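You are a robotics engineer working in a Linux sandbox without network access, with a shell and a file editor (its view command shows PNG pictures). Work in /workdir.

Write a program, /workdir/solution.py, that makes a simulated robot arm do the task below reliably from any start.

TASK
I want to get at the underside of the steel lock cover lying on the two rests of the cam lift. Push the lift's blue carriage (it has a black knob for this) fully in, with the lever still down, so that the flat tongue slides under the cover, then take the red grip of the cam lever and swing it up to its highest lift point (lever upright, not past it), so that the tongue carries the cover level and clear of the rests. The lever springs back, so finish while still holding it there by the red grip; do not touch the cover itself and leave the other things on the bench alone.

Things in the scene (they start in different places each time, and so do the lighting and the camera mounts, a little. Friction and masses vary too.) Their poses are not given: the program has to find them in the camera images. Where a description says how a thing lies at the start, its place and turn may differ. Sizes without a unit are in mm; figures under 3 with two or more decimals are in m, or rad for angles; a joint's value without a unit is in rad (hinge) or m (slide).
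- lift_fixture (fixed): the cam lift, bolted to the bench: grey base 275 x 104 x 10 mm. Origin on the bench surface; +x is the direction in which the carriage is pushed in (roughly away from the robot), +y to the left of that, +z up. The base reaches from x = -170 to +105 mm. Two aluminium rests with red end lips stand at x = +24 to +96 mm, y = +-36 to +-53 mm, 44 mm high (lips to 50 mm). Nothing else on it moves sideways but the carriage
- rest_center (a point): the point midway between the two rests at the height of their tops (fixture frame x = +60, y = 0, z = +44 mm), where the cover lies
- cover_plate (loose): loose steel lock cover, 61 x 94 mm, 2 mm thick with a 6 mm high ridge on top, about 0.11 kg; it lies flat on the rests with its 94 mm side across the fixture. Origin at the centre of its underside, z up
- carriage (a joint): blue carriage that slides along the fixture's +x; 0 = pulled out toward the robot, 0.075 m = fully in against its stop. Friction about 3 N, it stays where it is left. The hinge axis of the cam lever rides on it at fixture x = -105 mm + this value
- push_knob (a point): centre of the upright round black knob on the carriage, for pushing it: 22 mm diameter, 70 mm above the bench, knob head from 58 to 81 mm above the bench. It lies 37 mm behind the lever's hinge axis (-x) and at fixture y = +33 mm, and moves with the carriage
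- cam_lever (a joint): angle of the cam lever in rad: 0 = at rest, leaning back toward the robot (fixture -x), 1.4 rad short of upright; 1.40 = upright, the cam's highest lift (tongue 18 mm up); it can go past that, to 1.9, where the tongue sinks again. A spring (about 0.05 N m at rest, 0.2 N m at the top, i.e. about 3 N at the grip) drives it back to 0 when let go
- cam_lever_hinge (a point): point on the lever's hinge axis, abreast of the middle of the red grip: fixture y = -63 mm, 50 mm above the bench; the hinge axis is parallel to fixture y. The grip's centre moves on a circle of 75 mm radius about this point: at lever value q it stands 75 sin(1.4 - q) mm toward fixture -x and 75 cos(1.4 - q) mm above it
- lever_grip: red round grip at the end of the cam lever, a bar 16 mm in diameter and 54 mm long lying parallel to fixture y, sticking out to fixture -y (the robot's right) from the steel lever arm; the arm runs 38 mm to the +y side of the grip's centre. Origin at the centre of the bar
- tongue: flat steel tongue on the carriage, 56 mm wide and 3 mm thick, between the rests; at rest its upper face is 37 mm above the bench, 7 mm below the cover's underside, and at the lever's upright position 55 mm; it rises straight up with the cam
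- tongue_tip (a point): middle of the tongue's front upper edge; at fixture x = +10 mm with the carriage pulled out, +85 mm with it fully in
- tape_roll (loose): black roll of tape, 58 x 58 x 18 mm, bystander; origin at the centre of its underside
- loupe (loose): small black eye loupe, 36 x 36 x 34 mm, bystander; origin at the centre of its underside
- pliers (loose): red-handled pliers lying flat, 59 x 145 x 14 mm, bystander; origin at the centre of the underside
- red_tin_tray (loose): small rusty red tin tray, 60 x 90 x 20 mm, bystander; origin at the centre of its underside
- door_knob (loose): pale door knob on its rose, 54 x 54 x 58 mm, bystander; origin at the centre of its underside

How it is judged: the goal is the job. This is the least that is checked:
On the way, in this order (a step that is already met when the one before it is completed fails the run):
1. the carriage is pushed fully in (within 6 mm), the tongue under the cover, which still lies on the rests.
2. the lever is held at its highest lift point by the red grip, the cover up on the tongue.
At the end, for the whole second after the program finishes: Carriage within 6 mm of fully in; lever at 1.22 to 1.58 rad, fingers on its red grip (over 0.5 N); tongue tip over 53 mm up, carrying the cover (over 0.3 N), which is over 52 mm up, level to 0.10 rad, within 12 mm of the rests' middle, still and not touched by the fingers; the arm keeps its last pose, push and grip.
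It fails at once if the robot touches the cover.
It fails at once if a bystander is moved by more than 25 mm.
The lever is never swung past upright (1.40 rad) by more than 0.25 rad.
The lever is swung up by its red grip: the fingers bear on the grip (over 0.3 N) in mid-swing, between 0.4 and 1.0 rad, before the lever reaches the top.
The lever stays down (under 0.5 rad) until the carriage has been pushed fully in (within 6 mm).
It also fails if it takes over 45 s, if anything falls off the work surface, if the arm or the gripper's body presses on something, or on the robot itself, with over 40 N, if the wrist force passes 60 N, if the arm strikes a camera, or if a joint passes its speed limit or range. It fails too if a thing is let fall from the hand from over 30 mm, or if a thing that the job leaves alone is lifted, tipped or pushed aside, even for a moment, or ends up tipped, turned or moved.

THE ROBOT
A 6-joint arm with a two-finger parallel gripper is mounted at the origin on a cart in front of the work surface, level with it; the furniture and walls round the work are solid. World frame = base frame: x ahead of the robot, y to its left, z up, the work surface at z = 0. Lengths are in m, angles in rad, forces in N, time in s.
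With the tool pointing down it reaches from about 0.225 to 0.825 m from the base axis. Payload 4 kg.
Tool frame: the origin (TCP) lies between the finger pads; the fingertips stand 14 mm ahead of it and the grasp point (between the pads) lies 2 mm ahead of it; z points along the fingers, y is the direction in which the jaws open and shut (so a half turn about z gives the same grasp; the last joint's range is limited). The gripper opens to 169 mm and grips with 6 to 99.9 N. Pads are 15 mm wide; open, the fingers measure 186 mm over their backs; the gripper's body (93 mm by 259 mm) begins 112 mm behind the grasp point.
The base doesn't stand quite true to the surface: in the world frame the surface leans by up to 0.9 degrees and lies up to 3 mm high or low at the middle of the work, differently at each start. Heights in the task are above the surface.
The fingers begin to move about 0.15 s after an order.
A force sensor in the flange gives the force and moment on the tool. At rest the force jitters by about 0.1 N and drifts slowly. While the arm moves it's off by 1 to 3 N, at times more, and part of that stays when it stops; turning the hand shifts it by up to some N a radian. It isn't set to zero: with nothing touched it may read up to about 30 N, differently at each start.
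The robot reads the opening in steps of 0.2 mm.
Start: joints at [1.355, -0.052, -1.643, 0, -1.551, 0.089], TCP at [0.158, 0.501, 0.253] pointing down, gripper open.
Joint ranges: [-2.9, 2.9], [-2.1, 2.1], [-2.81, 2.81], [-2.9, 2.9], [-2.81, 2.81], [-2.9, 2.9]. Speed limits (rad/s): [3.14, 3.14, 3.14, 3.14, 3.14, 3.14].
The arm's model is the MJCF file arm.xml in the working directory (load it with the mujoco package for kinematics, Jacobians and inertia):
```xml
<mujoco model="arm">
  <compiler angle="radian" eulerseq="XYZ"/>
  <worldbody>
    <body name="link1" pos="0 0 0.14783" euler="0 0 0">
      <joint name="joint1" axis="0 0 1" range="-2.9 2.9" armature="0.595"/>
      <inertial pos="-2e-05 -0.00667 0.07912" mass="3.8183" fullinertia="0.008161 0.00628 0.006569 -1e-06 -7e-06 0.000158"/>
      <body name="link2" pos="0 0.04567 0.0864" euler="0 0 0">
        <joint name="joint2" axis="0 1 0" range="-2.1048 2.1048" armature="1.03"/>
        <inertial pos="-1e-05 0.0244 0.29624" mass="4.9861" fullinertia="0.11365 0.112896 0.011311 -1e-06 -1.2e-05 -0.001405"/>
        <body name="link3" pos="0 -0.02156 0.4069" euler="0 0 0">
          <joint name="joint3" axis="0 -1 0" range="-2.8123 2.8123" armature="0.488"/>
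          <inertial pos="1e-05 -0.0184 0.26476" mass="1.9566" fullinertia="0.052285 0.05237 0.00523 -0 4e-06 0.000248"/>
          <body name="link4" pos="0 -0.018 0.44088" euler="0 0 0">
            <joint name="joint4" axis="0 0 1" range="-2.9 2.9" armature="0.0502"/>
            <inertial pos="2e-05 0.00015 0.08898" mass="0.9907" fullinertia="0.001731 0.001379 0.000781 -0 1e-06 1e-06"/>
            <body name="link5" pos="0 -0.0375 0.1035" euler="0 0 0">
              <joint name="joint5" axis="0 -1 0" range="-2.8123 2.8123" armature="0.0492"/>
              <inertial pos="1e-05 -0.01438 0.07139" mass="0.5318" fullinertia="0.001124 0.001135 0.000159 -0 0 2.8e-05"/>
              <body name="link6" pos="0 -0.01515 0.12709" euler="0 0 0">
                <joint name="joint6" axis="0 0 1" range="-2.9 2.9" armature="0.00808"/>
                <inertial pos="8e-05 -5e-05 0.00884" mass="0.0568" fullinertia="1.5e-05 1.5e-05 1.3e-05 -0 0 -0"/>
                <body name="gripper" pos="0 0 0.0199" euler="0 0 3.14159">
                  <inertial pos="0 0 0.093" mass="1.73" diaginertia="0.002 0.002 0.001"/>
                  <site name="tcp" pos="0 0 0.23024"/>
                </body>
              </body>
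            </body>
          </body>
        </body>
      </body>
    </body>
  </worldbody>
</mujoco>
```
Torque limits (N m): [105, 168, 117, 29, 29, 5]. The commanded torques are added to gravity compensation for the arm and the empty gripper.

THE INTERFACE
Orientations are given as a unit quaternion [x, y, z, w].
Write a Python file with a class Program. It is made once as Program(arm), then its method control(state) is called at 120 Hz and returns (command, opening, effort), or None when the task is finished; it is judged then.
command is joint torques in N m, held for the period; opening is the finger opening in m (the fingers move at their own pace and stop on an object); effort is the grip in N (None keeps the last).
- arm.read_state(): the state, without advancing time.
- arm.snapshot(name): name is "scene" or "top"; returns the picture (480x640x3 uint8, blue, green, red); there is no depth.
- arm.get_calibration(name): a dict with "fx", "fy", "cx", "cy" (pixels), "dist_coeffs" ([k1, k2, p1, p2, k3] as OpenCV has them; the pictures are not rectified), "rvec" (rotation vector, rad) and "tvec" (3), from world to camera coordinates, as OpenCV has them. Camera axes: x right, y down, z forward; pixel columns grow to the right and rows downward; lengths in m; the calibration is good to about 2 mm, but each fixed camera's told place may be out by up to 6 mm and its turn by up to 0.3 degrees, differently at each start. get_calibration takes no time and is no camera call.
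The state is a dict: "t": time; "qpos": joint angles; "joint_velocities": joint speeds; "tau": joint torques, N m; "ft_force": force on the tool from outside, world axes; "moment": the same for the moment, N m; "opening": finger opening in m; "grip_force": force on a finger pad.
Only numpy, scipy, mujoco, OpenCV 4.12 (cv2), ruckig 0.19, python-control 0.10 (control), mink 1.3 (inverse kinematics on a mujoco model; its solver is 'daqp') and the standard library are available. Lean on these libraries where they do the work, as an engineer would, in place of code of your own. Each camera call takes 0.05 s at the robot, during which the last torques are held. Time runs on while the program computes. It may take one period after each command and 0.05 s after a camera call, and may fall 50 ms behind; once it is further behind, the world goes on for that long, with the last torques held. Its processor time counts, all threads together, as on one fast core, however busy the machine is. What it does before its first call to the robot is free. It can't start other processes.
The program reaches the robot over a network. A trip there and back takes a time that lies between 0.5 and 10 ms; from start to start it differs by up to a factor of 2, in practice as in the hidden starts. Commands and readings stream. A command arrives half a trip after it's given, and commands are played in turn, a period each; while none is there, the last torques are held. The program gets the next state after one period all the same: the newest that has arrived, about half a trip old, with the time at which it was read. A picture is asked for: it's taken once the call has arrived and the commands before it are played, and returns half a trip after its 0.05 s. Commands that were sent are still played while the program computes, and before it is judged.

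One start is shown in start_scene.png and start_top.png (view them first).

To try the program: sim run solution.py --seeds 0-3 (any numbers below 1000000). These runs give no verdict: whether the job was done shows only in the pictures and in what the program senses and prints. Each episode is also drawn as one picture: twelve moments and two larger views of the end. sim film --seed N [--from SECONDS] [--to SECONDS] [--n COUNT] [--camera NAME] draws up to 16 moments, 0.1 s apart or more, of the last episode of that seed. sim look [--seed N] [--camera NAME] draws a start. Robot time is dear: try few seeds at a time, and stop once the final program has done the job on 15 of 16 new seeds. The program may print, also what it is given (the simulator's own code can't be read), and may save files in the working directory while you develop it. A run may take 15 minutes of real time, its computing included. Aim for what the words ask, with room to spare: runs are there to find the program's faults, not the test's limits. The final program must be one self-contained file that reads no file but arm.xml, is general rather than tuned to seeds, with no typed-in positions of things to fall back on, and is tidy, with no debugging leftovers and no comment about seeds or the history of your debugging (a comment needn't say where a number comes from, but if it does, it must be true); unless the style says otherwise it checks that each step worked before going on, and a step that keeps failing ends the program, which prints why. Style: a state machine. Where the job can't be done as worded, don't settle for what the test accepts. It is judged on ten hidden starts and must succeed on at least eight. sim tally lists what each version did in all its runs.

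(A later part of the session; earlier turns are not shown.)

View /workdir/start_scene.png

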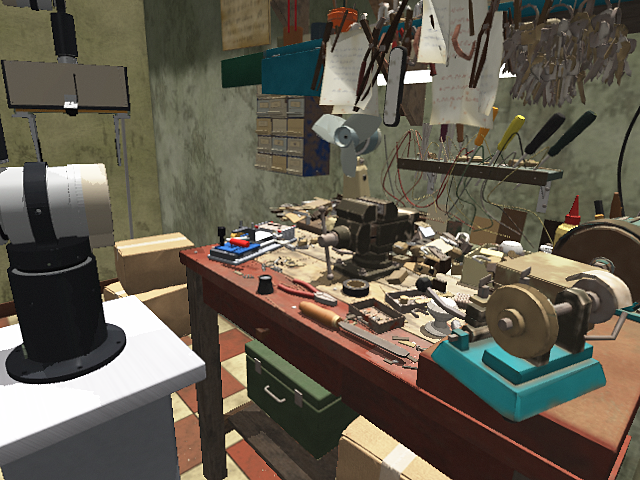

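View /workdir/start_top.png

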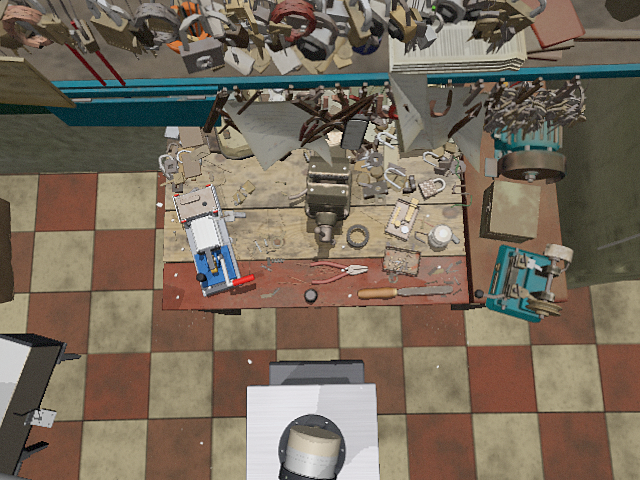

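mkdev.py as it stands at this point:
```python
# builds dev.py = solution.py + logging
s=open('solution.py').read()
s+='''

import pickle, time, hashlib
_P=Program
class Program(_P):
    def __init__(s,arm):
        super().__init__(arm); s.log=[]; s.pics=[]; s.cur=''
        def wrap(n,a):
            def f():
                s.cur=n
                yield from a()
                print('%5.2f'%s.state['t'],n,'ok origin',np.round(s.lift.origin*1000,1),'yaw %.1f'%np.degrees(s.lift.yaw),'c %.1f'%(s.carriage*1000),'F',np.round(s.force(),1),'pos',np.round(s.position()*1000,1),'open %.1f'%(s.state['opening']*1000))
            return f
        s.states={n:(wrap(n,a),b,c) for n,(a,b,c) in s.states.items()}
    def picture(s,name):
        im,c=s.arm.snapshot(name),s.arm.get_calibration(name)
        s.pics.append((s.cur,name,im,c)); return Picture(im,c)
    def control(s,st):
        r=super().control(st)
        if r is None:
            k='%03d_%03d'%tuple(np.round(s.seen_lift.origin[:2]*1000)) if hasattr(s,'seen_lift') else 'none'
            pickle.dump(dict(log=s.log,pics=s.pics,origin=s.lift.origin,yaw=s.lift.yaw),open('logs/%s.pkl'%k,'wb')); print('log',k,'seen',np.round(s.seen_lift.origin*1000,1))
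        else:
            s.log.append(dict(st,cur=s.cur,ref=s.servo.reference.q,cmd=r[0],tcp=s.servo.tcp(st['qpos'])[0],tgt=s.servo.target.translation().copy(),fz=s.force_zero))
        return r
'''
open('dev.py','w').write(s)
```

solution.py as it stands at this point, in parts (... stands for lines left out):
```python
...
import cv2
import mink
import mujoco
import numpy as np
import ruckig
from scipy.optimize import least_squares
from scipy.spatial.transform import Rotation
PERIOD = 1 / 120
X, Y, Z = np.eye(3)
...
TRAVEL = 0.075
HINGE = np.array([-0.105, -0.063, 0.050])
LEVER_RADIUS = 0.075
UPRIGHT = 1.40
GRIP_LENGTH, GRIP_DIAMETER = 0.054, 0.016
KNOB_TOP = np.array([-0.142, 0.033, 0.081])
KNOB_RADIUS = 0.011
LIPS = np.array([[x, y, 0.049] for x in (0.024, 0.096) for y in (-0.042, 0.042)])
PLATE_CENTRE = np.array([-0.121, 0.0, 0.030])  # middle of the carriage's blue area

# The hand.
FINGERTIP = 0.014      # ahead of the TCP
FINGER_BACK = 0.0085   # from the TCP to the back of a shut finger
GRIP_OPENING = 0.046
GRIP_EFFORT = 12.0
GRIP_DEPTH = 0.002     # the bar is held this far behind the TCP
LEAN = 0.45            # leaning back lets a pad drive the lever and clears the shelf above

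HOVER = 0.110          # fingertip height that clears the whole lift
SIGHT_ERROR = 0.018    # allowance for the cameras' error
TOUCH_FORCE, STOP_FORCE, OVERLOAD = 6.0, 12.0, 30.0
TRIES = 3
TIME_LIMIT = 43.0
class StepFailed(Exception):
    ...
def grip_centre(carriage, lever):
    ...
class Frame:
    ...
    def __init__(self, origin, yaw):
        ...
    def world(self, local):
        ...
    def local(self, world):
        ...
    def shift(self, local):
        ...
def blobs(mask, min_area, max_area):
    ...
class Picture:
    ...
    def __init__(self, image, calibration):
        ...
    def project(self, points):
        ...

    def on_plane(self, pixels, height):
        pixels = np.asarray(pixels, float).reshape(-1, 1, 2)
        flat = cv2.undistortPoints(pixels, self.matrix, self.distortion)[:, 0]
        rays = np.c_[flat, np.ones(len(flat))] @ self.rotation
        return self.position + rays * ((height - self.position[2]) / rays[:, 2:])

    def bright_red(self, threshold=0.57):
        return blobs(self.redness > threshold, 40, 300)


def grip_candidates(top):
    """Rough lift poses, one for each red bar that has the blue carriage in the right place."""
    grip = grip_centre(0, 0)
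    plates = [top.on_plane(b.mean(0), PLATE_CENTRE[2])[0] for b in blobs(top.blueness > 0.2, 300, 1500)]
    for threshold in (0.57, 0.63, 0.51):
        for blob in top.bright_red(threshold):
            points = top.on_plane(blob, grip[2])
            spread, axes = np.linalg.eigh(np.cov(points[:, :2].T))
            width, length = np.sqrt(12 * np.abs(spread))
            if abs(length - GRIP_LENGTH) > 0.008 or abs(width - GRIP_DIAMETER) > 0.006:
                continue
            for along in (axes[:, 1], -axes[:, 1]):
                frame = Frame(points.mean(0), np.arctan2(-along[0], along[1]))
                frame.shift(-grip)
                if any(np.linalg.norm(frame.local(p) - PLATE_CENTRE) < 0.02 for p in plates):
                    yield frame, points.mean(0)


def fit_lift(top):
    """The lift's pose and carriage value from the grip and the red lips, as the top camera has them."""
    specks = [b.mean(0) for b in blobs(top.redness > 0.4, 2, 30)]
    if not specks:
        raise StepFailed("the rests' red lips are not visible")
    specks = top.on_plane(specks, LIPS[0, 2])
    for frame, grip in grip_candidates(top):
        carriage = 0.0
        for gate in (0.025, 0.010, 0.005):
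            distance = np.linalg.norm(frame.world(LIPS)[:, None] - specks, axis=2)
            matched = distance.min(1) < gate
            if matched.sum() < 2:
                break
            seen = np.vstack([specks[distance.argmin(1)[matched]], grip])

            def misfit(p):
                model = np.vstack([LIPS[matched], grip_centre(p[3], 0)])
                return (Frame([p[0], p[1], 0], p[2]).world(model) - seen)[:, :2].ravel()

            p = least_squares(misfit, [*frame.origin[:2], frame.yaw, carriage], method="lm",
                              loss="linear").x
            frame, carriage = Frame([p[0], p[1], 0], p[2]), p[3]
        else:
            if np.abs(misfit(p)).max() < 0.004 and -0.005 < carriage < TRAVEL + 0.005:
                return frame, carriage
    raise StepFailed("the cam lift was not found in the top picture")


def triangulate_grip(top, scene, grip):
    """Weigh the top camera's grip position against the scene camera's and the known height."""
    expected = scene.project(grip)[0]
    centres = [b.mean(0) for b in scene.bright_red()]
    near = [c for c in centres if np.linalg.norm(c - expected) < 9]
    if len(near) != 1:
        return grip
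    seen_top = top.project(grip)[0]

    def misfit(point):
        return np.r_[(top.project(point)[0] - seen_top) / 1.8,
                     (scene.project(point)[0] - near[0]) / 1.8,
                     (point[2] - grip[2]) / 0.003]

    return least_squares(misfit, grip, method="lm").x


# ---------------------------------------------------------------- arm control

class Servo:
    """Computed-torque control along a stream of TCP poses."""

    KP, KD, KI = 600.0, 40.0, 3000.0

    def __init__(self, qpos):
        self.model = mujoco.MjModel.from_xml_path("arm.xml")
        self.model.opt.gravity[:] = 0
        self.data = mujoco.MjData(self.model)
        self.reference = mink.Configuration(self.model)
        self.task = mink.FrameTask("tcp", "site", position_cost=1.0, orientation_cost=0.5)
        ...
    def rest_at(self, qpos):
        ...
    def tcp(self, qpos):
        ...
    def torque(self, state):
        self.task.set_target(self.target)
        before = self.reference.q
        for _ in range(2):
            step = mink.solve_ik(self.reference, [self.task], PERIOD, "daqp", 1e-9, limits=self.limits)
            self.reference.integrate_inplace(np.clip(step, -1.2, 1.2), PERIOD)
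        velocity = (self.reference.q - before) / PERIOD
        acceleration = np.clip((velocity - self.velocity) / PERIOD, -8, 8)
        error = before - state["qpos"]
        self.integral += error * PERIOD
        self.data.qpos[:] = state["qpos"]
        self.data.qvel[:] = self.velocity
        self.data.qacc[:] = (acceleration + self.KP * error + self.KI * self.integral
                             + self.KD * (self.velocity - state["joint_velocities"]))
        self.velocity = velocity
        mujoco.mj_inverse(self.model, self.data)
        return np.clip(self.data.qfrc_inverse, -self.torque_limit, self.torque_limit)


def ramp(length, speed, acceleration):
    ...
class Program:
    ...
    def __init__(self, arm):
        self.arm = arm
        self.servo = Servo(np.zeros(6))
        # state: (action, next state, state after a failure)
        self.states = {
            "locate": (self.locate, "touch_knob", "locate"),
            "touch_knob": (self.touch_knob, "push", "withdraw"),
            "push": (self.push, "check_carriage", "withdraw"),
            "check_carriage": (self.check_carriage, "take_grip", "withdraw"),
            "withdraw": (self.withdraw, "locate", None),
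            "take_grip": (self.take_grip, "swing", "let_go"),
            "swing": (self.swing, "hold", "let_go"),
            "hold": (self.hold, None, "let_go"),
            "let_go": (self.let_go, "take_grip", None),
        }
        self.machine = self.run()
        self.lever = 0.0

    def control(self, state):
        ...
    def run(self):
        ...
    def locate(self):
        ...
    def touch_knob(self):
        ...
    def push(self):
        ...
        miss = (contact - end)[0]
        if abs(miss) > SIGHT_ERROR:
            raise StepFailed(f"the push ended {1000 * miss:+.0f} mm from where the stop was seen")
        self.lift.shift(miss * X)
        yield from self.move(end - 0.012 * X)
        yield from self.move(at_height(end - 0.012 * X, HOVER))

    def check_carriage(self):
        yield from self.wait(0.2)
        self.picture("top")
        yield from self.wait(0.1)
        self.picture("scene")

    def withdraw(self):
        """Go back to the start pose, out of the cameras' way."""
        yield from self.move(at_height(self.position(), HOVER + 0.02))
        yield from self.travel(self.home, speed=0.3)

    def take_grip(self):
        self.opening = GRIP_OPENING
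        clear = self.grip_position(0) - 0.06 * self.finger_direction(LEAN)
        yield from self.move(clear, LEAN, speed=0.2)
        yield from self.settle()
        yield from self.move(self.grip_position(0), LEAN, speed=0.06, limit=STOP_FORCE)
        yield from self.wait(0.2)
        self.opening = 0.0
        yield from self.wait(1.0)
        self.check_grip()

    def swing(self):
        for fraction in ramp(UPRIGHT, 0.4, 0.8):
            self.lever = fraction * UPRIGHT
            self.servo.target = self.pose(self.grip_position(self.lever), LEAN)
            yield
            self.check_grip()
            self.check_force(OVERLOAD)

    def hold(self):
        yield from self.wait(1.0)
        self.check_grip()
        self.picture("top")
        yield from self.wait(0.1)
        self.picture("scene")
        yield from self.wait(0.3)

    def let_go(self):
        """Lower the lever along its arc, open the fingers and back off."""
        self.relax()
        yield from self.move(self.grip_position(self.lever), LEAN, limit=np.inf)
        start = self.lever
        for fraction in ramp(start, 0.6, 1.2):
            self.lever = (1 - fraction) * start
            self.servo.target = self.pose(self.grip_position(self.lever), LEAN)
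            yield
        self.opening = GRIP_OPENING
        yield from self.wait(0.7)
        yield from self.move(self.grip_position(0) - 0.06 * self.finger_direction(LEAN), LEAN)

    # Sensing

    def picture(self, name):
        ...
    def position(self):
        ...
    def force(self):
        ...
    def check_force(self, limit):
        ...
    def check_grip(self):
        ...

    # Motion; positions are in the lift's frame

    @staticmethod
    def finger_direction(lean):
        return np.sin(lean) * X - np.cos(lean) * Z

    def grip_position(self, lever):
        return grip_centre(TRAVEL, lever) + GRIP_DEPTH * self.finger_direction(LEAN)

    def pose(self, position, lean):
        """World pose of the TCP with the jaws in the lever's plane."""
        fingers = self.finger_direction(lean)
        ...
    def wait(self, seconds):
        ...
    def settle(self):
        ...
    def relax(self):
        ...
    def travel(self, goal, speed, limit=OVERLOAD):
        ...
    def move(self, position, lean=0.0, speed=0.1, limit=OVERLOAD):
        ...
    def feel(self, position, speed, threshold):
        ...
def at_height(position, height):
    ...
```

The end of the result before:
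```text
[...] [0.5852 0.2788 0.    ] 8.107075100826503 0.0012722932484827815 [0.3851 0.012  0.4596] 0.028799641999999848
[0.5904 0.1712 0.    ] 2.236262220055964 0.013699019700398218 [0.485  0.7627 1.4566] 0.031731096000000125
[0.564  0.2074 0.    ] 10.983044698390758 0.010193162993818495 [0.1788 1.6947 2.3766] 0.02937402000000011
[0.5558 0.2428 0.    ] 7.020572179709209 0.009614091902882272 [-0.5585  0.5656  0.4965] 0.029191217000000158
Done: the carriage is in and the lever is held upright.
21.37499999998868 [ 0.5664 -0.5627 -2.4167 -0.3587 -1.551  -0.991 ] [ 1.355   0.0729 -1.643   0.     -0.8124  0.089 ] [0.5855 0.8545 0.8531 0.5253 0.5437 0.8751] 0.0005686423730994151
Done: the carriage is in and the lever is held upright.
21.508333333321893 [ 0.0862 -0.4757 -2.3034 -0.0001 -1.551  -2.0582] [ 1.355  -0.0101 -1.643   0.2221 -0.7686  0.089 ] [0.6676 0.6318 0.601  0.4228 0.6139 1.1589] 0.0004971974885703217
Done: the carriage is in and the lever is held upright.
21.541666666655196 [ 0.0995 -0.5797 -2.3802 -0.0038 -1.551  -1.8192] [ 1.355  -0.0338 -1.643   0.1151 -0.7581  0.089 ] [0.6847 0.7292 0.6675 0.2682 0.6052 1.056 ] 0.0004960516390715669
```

```bash
cd /workdir; sim run dev.py --seeds 2; cat > pl.py <<'E'
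import pickle,sys,glob,os,numpy as np,cv2
from solution import Frame
f=sys.argv[1] if len(sys.argv)>1 else max(glob.glob('logs/*.pkl'),key=os.path.getmtime)
d=pickle.load(open(f,'rb'));L=d['log'];F=Frame(d['origin'],d['yaw'])
g=lambda k:np.array([l[k] for l in L]);t=g('t')
rows=[('err mm xyz',(g('tcp')-g('tgt'))@F.rotation*1000),('F',(g('ft_force')-g('fz'))@F.rotation),('pos',np.clip(F.local(g('tcp'))*1000,-200,200)),('qerr mrad',(g('qpos')-g('ref'))*1000),('cmd',g('cmd')),('open,gripF',np.c_[np.minimum(g('opening')*1000,50),g('grip_force')])]
C=[(0,0,255),(0,160,0),(255,0,0),(0,170,200),(200,0,200),(0,0,0)]
W,H=1700,230;out=[]
for n,y in rows:
    im=np.full((H,W,3),255,np.uint8);lo,hi=y.min(),y.max();x=60+t/t[-1]*(W-70)
    for s in range(int(t[-1])+1):
        u=int(60+s/t[-1]*(W-70));cv2.line(im,(u,0),(u,H),(225,225,225));cv2.putText(im,str(s),(u,H-3),0,.4,(0,0,0))
    v=lambda a:H-15-(a-lo)/(hi-lo)*(H-30)
    cv2.line(im,(0,int(v(0))),(W,int(v(0))),(180,180,180))
    for a in np.linspace(lo,hi,5):cv2.putText(im,'%.1f'%a,(0,int(v(a))),0,.45,(0,0,0))
    for i in range(y.shape[1]):cv2.polylines(im,[np.c_[x,v(y[:,i])].astype(np.int32)],False,C[i])
    cv2.putText(im,n,(70,15),0,.55,(0,0,0));out.append(im)
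cv2.imwrite('p.png',cv2.vconcat(out))
P=[cv2.resize(im[130:330,130:360] if n=='top' else im[120:320,150:380],None,fx=2.6,fy=2.6,interpolation=cv2.INTER_CUBIC) for _,n,im,c in d['pics']]
if len(P)>=6:cv2.imwrite('q.png',cv2.vconcat([cv2.hconcat(P[0:6:2]),cv2.hconcat(P[1:6:2])]))
E
python pl.py; ls pics
```

```text
seed 2: ran (23.05 s, 0.12 s of it while the program computed)
  peaks (forces smoothed over 0.04 s; joint_speed as a share of its limit): {'wrist_N': 28.42, 'joint_speed': 0.29}
  printed:
     0.25 locate ok origin [5.529e+02 2.504e+02 3.000e-01] yaw 2.7 c 3.5 F [-0.  -0.8  0.7] pos [-384.2  268.7  249.6] open 169.1
     4.08 touch_knob ok origin [552.9 250.4   2.2] yaw 2.7 c 3.5 F [ 0.3 -0.3  8.5] pos [-138.4   32.8   95. ] open 0.5
    11.53 push ok origin [550.8 250.3   2.2] yaw 2.7 c 3.5 F [-0.5 -0.5 -0.5] pos [-98.5  32.3 124. ] open 0.5
    11.88 check_carriage ok origin [550.8 250.3   2.2] yaw 2.7 c 3.5 F [ 0.2 -0.4 -0.4] pos [-98.5  32.3 124.1] open 0.5
    15.96 take_grip ok origin [550.8 250.3   2.2] yaw 2.7 c 3.5 F [-4.8  4.2  2. ] pos [-103.4  -63.    60.4] open 15.6
    20.12 swing ok origin [550.8 250.3   2.2] yaw 2.7 c 3.5 F [-5.6 -3.7 -0.4] pos [-29.5 -63.4 123. ] open 15.6
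    21.63 hold ok origin [550.8 250.3   2.2] yaw 2.7 c 3.5 F [-5.4 -5.3 -1. ] pos [-29.2 -63.3 123.1] open 15.6
    Done: the carriage is in and the lever is held upright.
    log 556_248 seen [556.4 248.3   0. ]
seed 2 drawn, picture: /workdir/pics/film_9_2.png
1 run
film_9_2.png
look_1.png
look_2.png
look_3.png
look_4.png
```

View /workdir/pics/film_9_2.png

View /workdir/p.png

View /workdir/q.png

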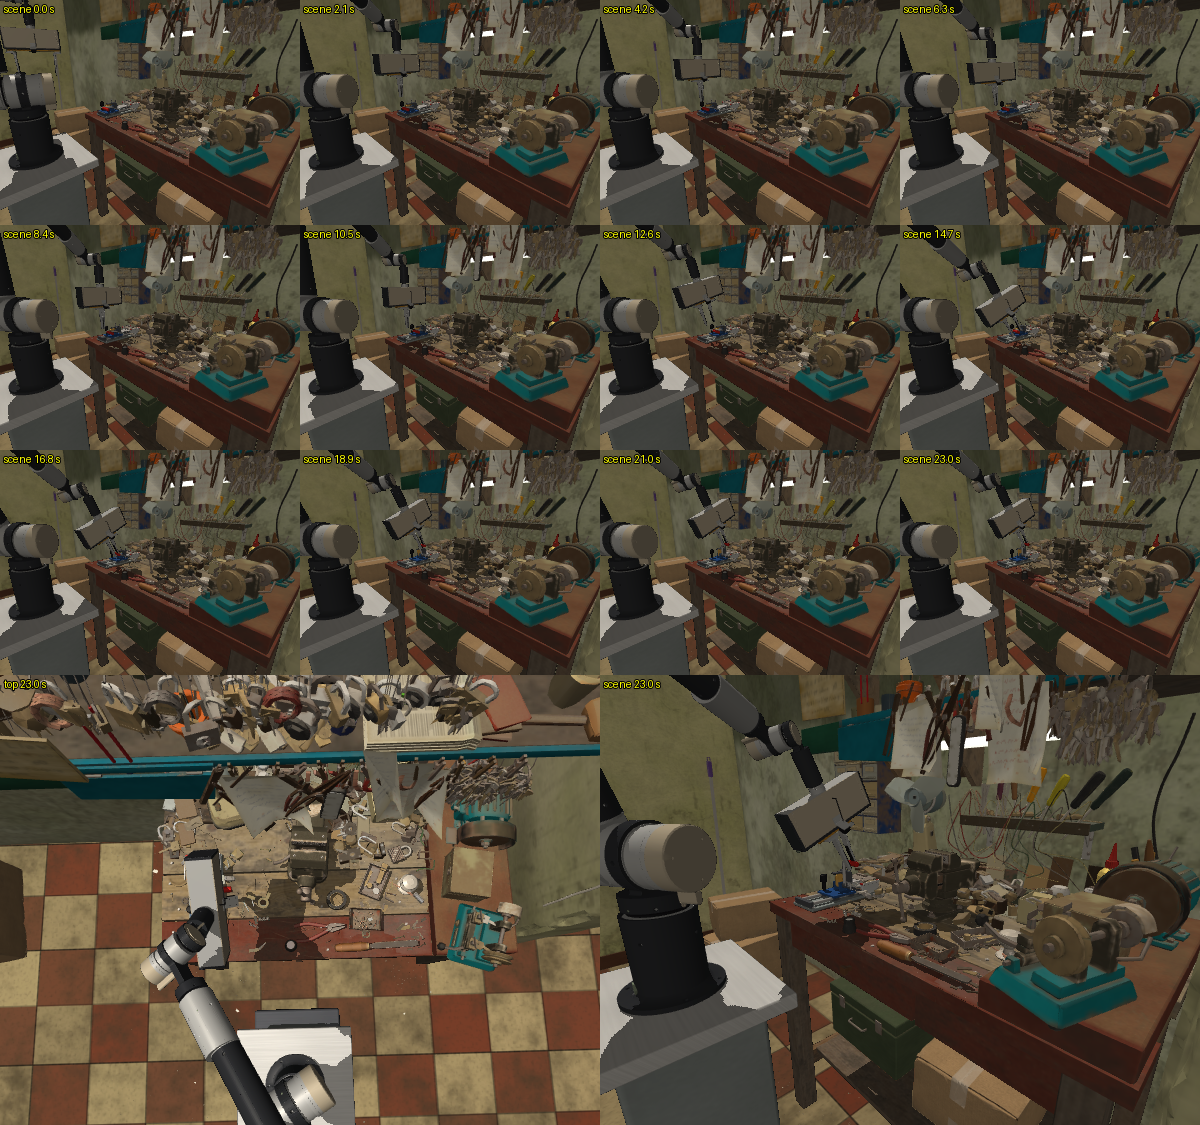

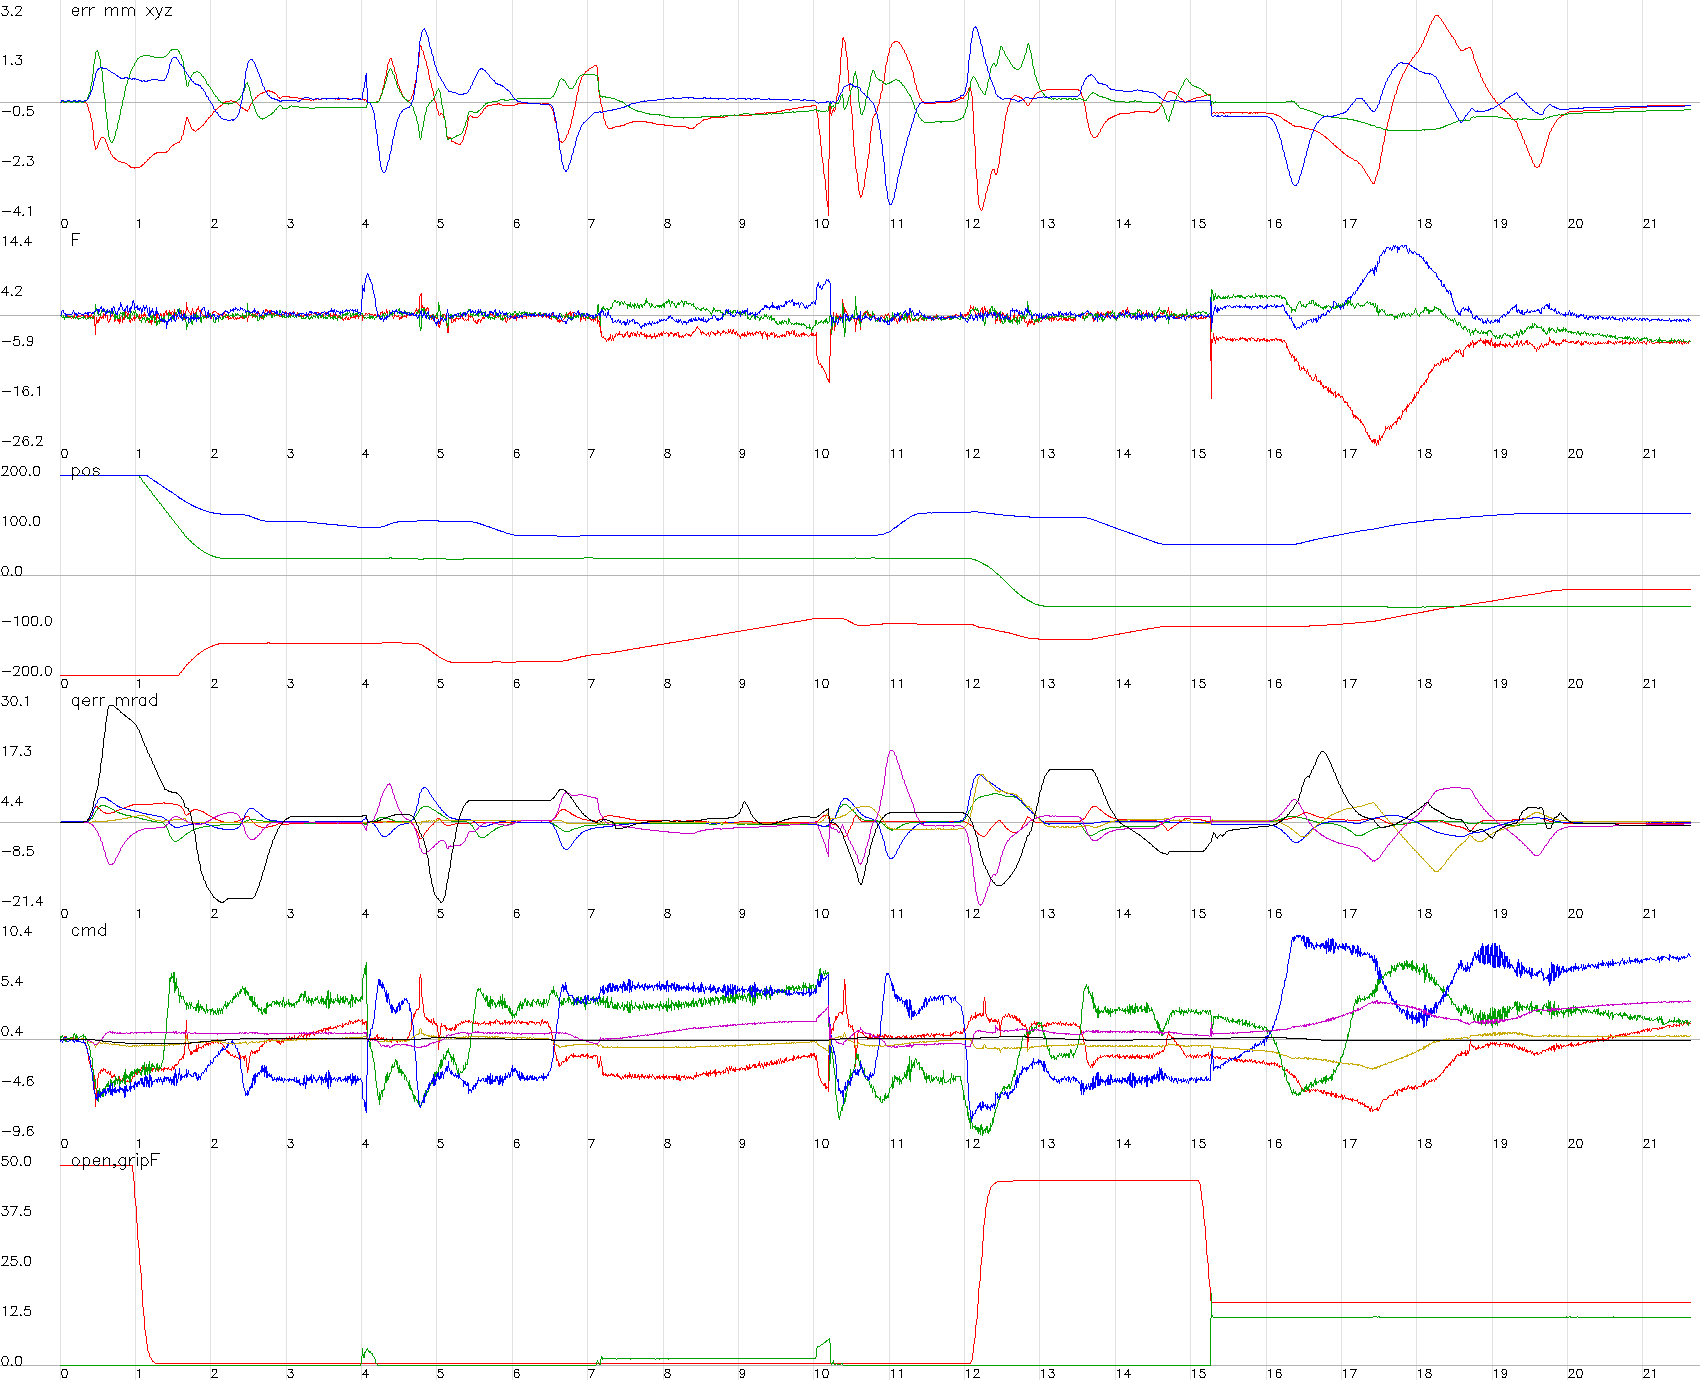

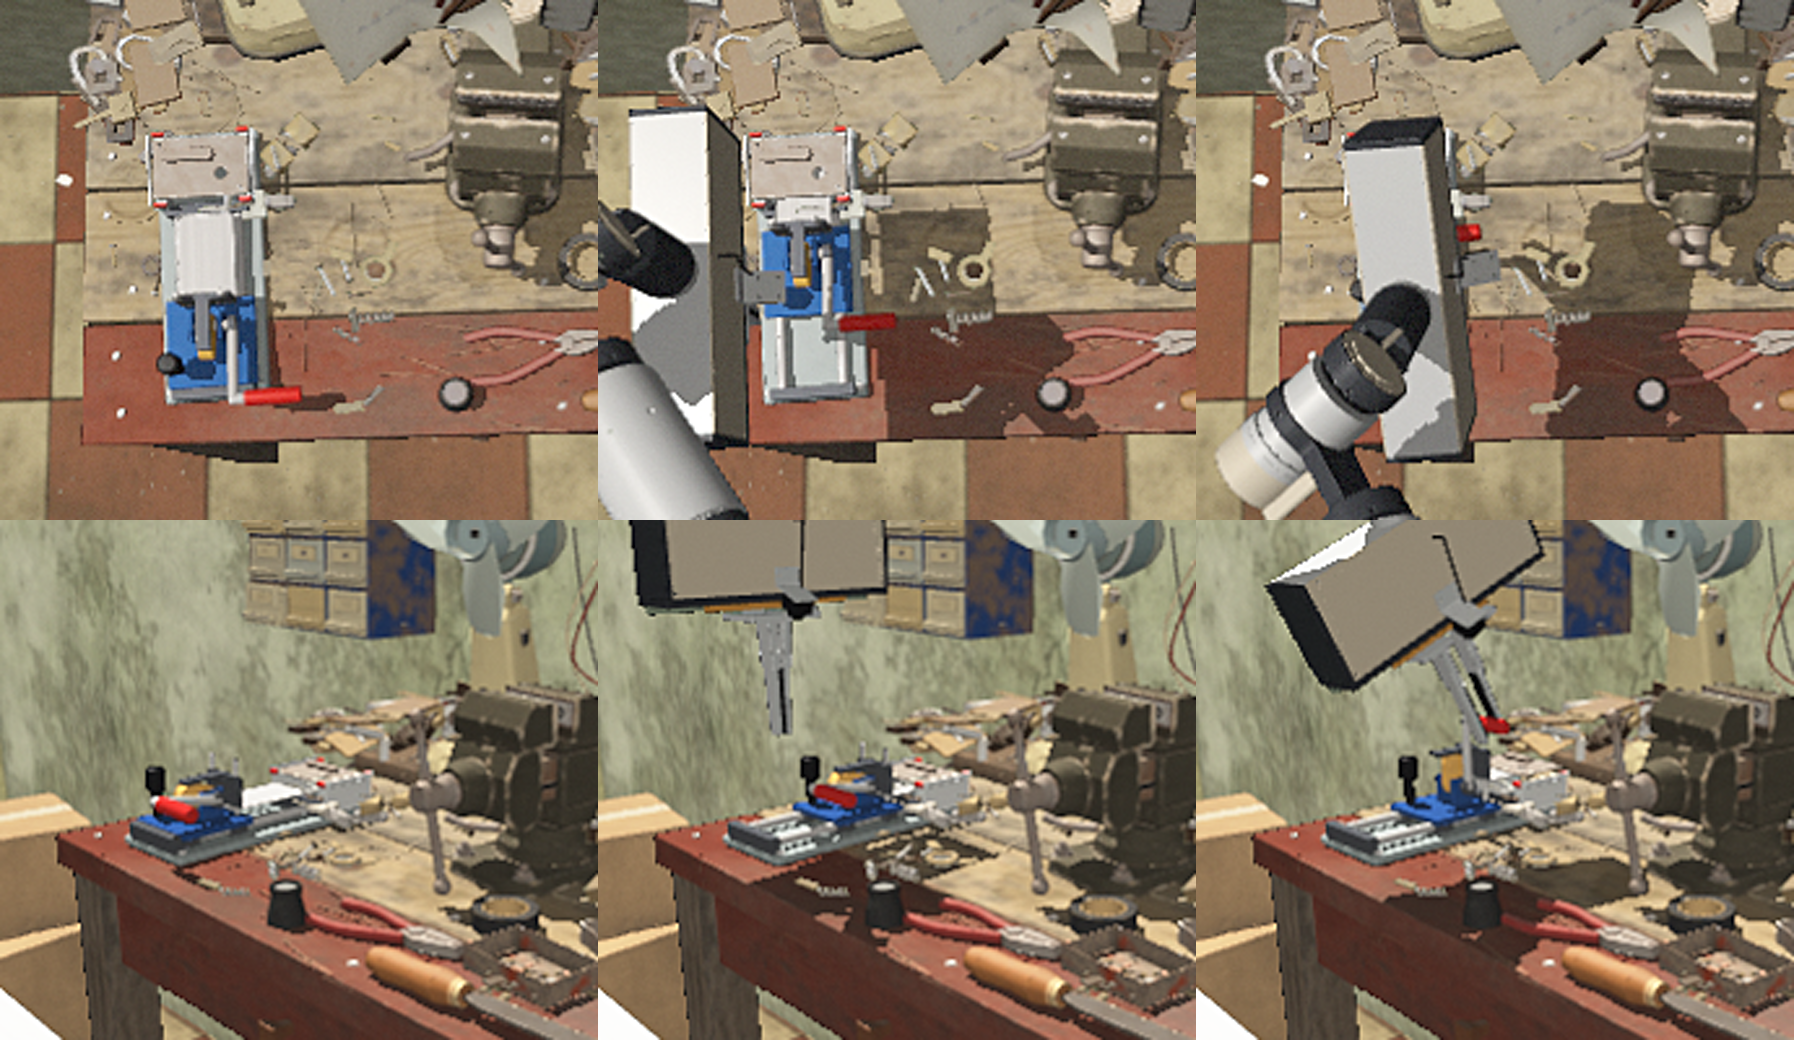

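```bash
cd /workdir; cat > fr.py <<'E'
import pickle,glob,numpy as np
for f in glob.glob('logs/*.pkl'):
    L=pickle.load(open(f,'rb'))['log'];g=lambda k:np.array([l[k] for l in L])
    v=g('joint_velocities');c=g('cmd');free=np.linalg.norm(g('ft_force')-g('fz'),axis=1)<2
    for j in range(6):
        m=free&(abs(v[:,j])>.02);print(j,m.sum(),np.linalg.lstsq(np.c_[np.sign(v[m,j]),v[m,j],np.ones(m.sum())],c[m,j],rcond=None)[0].round(2))
    print(np.unique(np.diff(g('t')).round(4),return_counts=True))
E
python fr.py; sim film --seed 2 --from 21 --to 22 --n 1 --camera top
```

```text
0 532 [1.65 2.06 0.  ]
1 734 [ 3.66  0.6  -0.28]
2 657 [ 3.89  1.81 -0.04]
3 186 [ 0.63  0.49 -0.05]
4 742 [0.61 0.47 0.  ]
5 505 [0.09 0.46 0.  ]
(array([0.0083, 0.0084, 0.0583, 0.0584, 0.0667]), array([1702,  850,    3,    2,    1]))
picture: /workdir/pics/part_0_2.png
```

```bash
cd /workdir; python - <<'E'
s=open('solution.py').read()
def rep(a,b):
    global s
    assert s.count(a)==1,a
    s=s.replace(a,b)
def between(a,b,new):
    global s
    i=s.index(a);j=s.index(b,i);s=s[:i]+new+s[j:]
rep('''GRIP_EFFORT = 12.0
GRIP_DEPTH = 0.002     # the bar is held this far behind the TCP
''','''GRIP_EFFORT = 8.0      # light, because the bar has to turn between the pads
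GRIP_DEPTH = 0.010     # the bar is taken this far behind the TCP and rolls towards the tips
''')
rep('''TRIES = 3
''','''PRELOAD = 1.5          # N towards the hinge, which keeps the carriage on its stop
ADMITTANCE = 0.0006    # m/s per N, across the grip's arc
MAX_GIVE = 0.008
TRIES = 3
''')
between('def fit_lift','def triangulate_grip','''def match_lips(frame, carriage, grip, specks):
    """Refine a guess of pose and carriage value. Returns (lips matched, pose, carriage) or None."""
    frame = Frame(frame.world(-carriage * X), frame.yaw)
    for gate in (0.025, 0.010, 0.005):
        distance = np.linalg.norm(frame.world(LIPS)[:, None] - specks, axis=2)
        matched = distance.min(1) < gate
        if matched.sum() < 2:
            return None
        seen = np.vstack([specks[distance.argmin(1)[matched]], grip])

        def misfit(p):
            model = np.vstack([LIPS[matched], grip_centre(p[3], 0)])
            return (Frame([p[0], p[1], 0], p[2]).world(model) - seen)[:, :2].ravel()

        fit = least_squares(misfit, [*frame.origin[:2], frame.yaw, carriage], method="lm")
        frame, carriage = Frame([*fit.x[:2], 0], fit.x[2]), fit.x[3]
    if np.abs(fit.fun).max() > 0.004 or not -0.005 < carriage < TRAVEL + 0.005:
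        return None
    return matched.sum(), frame, carriage


def fit_lift(top):
    """The lift's pose and carriage value from the grip and the red lips in the top picture."""
    specks = [b.mean(0) for b in blobs(top.redness > 0.4, 2, 30)]
    if not specks:
        raise StepFailed("the rests' red lips are not visible")
    specks = top.on_plane(specks, LIPS[0, 2])
    for frame, grip in grip_candidates(top):
        fits = [match_lips(frame, guess, grip, specks) for guess in (0.007, TRAVEL / 2, TRAVEL)]
        if any(fits):
            return max(filter(None, fits), key=lambda fit: fit[0])[1:]
    raise StepFailed("the cam lift was not found in the top picture")


def read_carriage(top, frame):
    """The carriage value from where the lowered grip lies in the top picture."""
    grip = grip_centre(0, 0)
    for threshold in GRIP_REDNESS:
        for blob in top.bright_red(threshold):
            points = frame.local(top.on_plane(blob, grip[2])) - grip
            x, y, _ = points.mean(0)
            is_bar = abs(np.sqrt(12) * points[:, 0].std() - GRIP_DIAMETER) < 0.004
            if is_bar and abs(y) < 0.015 and -0.01 < x < TRAVEL + 0.01:
                return x
    raise StepFailed("the red grip is not visible in the top picture")


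''')
rep('for threshold in (0.57, 0.63, 0.51):','for threshold in GRIP_REDNESS:')
rep('threshold=0.57','threshold=GRIP_REDNESS[0]')
rep('''blue area
''','''blue area
GRIP_REDNESS = (0.57, 0.63, 0.51)              # colour thresholds, tried in turn
''')
rep('''40.0, 3000.0
''','''40.0, 3000.0
    FRICTION = np.array([1.3, 2.8, 3.0, 0.45, 0.45, 0.07])  # N m, most of each joint's dry friction
''')
rep('''        return np.clip(self.data.qfrc_inverse, -self''','''        torque = self.data.qfrc_inverse + self.FRICTION * np.tanh(velocity / 0.01)
        return np.clip(torque, -self''')
between('    def check_carriage','    def withdraw','''    def check_carriage(self):
        yield from self.wait(0.2)
        self.carriage = read_carriage(self.picture("top"), self.seen_lift)
        if abs(self.carriage - TRAVEL) > 0.005:
            raise StepFailed(f"the carriage stands at {1000 * self.carriage:.0f} mm")

''')
between('    def take_grip','    # Sensing','''    def take_grip(self):
        self.opening, self.lever, self.give = GRIP_OPENING, 0.0, np.zeros(3)
        yield from self.move(self.grip_position() - 0.06 * self.finger_direction(LEAN), LEAN, speed=0.2)
        yield from self.move(self.grip_position(), LEAN, speed=0.06, limit=STOP_FORCE)
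        yield from self.settle()
        for fraction in ramp(GRIP_OPENING, 0.03, 0.2):
            self.opening = (1 - fraction) * GRIP_OPENING
            yield from self.follow_grip()
        self.check_grip()

    def swing(self):
        for fraction in ramp(UPRIGHT, 0.3, 0.6):
            self.lever = fraction * UPRIGHT
            yield from self.follow_grip()
            self.check_grip()

    def hold(self):
        for _ in self.wait(1.0):
            yield from self.follow_grip()
        yield from self.wait(0.3)
        self.check_grip()
        arm = self.position() - self.grip_position() + self.give + LEVER_RADIUS * Z
        angle = UPRIGHT + np.arctan2(arm[0], arm[2])
        if abs(angle - UPRIGHT) > 0.1:
            raise StepFailed(f"the lever stands at {angle:.2f} rad")

    def let_go(self):
        """Lower the lever along its arc, open the fingers and back off."""
        start = self.lever
        for fraction in ramp(start, 0.5, 1.0):
            self.lever = (1 - fraction) * start
            yield from self.follow_grip()
        self.opening = GRIP_OPENING
        yield from self.wait(0.7)
        yield from self.move(self.grip_position() - 0.06 * self.finger_direction(LEAN), LEAN)

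''')
between('    def grip_position','    def pose','''    def grip_position(self):
        """Where the TCP belongs at the present lever value; the bar rolls on the driving pad."""
        depth = GRIP_DEPTH - self.lever * GRIP_DIAMETER / 2
        return grip_centre(TRAVEL, self.lever) + depth * self.finger_direction(LEAN) + self.give

    def follow_grip(self):
        """One period on the grip's arc, giving way to forces across it."""
        outward = (grip_centre(0, self.lever) - HINGE) / LEVER_RADIUS
        force = self.force()
        across = (force @ outward - PRELOAD) * outward + force[1] * Y
        self.give = np.clip(self.give + ADMITTANCE * PERIOD * across, -MAX_GIVE, MAX_GIVE)
        self.servo.target = self.pose(self.grip_position(), LEAN)
        yield
        self.check_force(OVERLOAD)

''')
rep('''        self.machine = self.run()
        self.lever = 0.0
''','''        self.machine = self.run()
''')
open('solution.py','w').write(s)
s=open('mkdev.py').read()
rep('''                yield from a()
''','''                yield from a()
                if n=='check_carriage':
                    yield from s.wait(.05); s.picture('scene')
                if n=='hold':
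                    s.picture('top'); yield from s.wait(.1); s.picture('scene'); yield from s.wait(.2)
''')
rep("""'open %.1f'%(s.state['opening']*1000))""","""'open %.1f'%(s.state['opening']*1000),'give',np.round(getattr(s,'give',0)*1000,1))""")
open('mkdev.py','w').write(s)
E
python mkdev.py; python t1.py | head -8; sim run dev.py --seeds 1; python pl.py
```

View /workdir/p.png

View /workdir/q.png

```text
[0.5565 0.2485 0.    ] 2.622566136310572 0.003544723001199685 [-3.4315  2.0036  0.2497] 0.051400568000000035
[0.569  0.1765 0.    ] 27.076352460707515 0.009576433441293223 [ 4.4782 -3.3865 -0.2537] 0.03926732199999994
[0.5742 0.1294 0.    ] 17.034384898668907 0.009609026293569163 [-2.3902  1.0122 -0.9281] 0.038009270000000095
[0.5799 0.2546 0.    ] 0.7786128578239896 0.006340576376055734 [0.2643 0.9418 2.2469] 0.03239863399999998
[0.5852 0.2788 0.    ] 8.10707510026751 0.0012722932474785514 [0.3851 0.012  0.4596] 0.04091204500000001
[0.5904 0.1712 0.    ] 2.236262220579571 0.013699019698692557 [0.485  0.7627 1.4566] 0.042952315999999824
[0.564  0.2074 0.    ] 10.983044702962687 0.010193163006933143 [0.1788 1.6947 2.3766] 0.03614244199999983
[0.5558 0.2428 0.    ] 7.020572179508098 0.009614091919052931 [-0.5585  0.5656  0.4965] 0.03638858800000011
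seed 1: ran (25.34 s, 0.09 s of it while the program computed)
  peaks (forces smoothed over 0.04 s; joint_speed as a share of its limit): {'wrist_N': 12.31, 'joint_speed': 0.37}
  printed:
     0.25 locate ok origin [ 5.735e+02  1.728e+02 -3.000e-01] yaw 27.1 c 9.6 F [-0.2  0.2  0.1] pos [-223.   482.3  250.1] open 169.1 give 0
     4.53 touch_knob ok origin [573.5 172.8   0.6] yaw 27.1 c 9.6 F [-1.3  0.4  8. ] pos [-132.4   32.7   95. ] open 0.5 give 0
    11.88 push ok origin [573.9 173.    0.6] yaw 27.1 c 9.6 F [-0.7 -0.5 -0.7] pos [-98.7  32.9 123.9] open 0.5 give 0
    12.18 check_carriage ok origin [573.9 173.    0.6] yaw 27.1 c 76.8 F [-1.1 -0.6 -0.6] pos [-98.7  32.9 123.9] open 0.5 give 0
    16.90 take_grip ok origin [573.9 173.    0.6] yaw 27.1 c 76.8 F [-4.  -0.4 -2.1] pos [-99.6 -63.4  53.5] open 14.9 give [-0.3  0.   0.1]
    22.24 swing ok origin [573.9 173.    0.6] yaw 27.1 c 76.8 F [-5.3 -0.7  1.4] pos [-29.1 -63.5 123.5] open 15.7 give [ 2.3 -0.5 -2.6]
    23.95 hold ok origin [573.9 173.    0.6] yaw 27.1 c 76.8 F [-4.5  0.4  0. ] pos [-28.5 -63.5 123.6] open 15.7 give [ 2.3 -0.9 -2.2]
    Done: the carriage is in and the lever is held upright.
    log 569_176 seen [569.2 176.2   0. ]
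seed 1 drawn, picture: /workdir/pics/film_10_1.png
1 run
```

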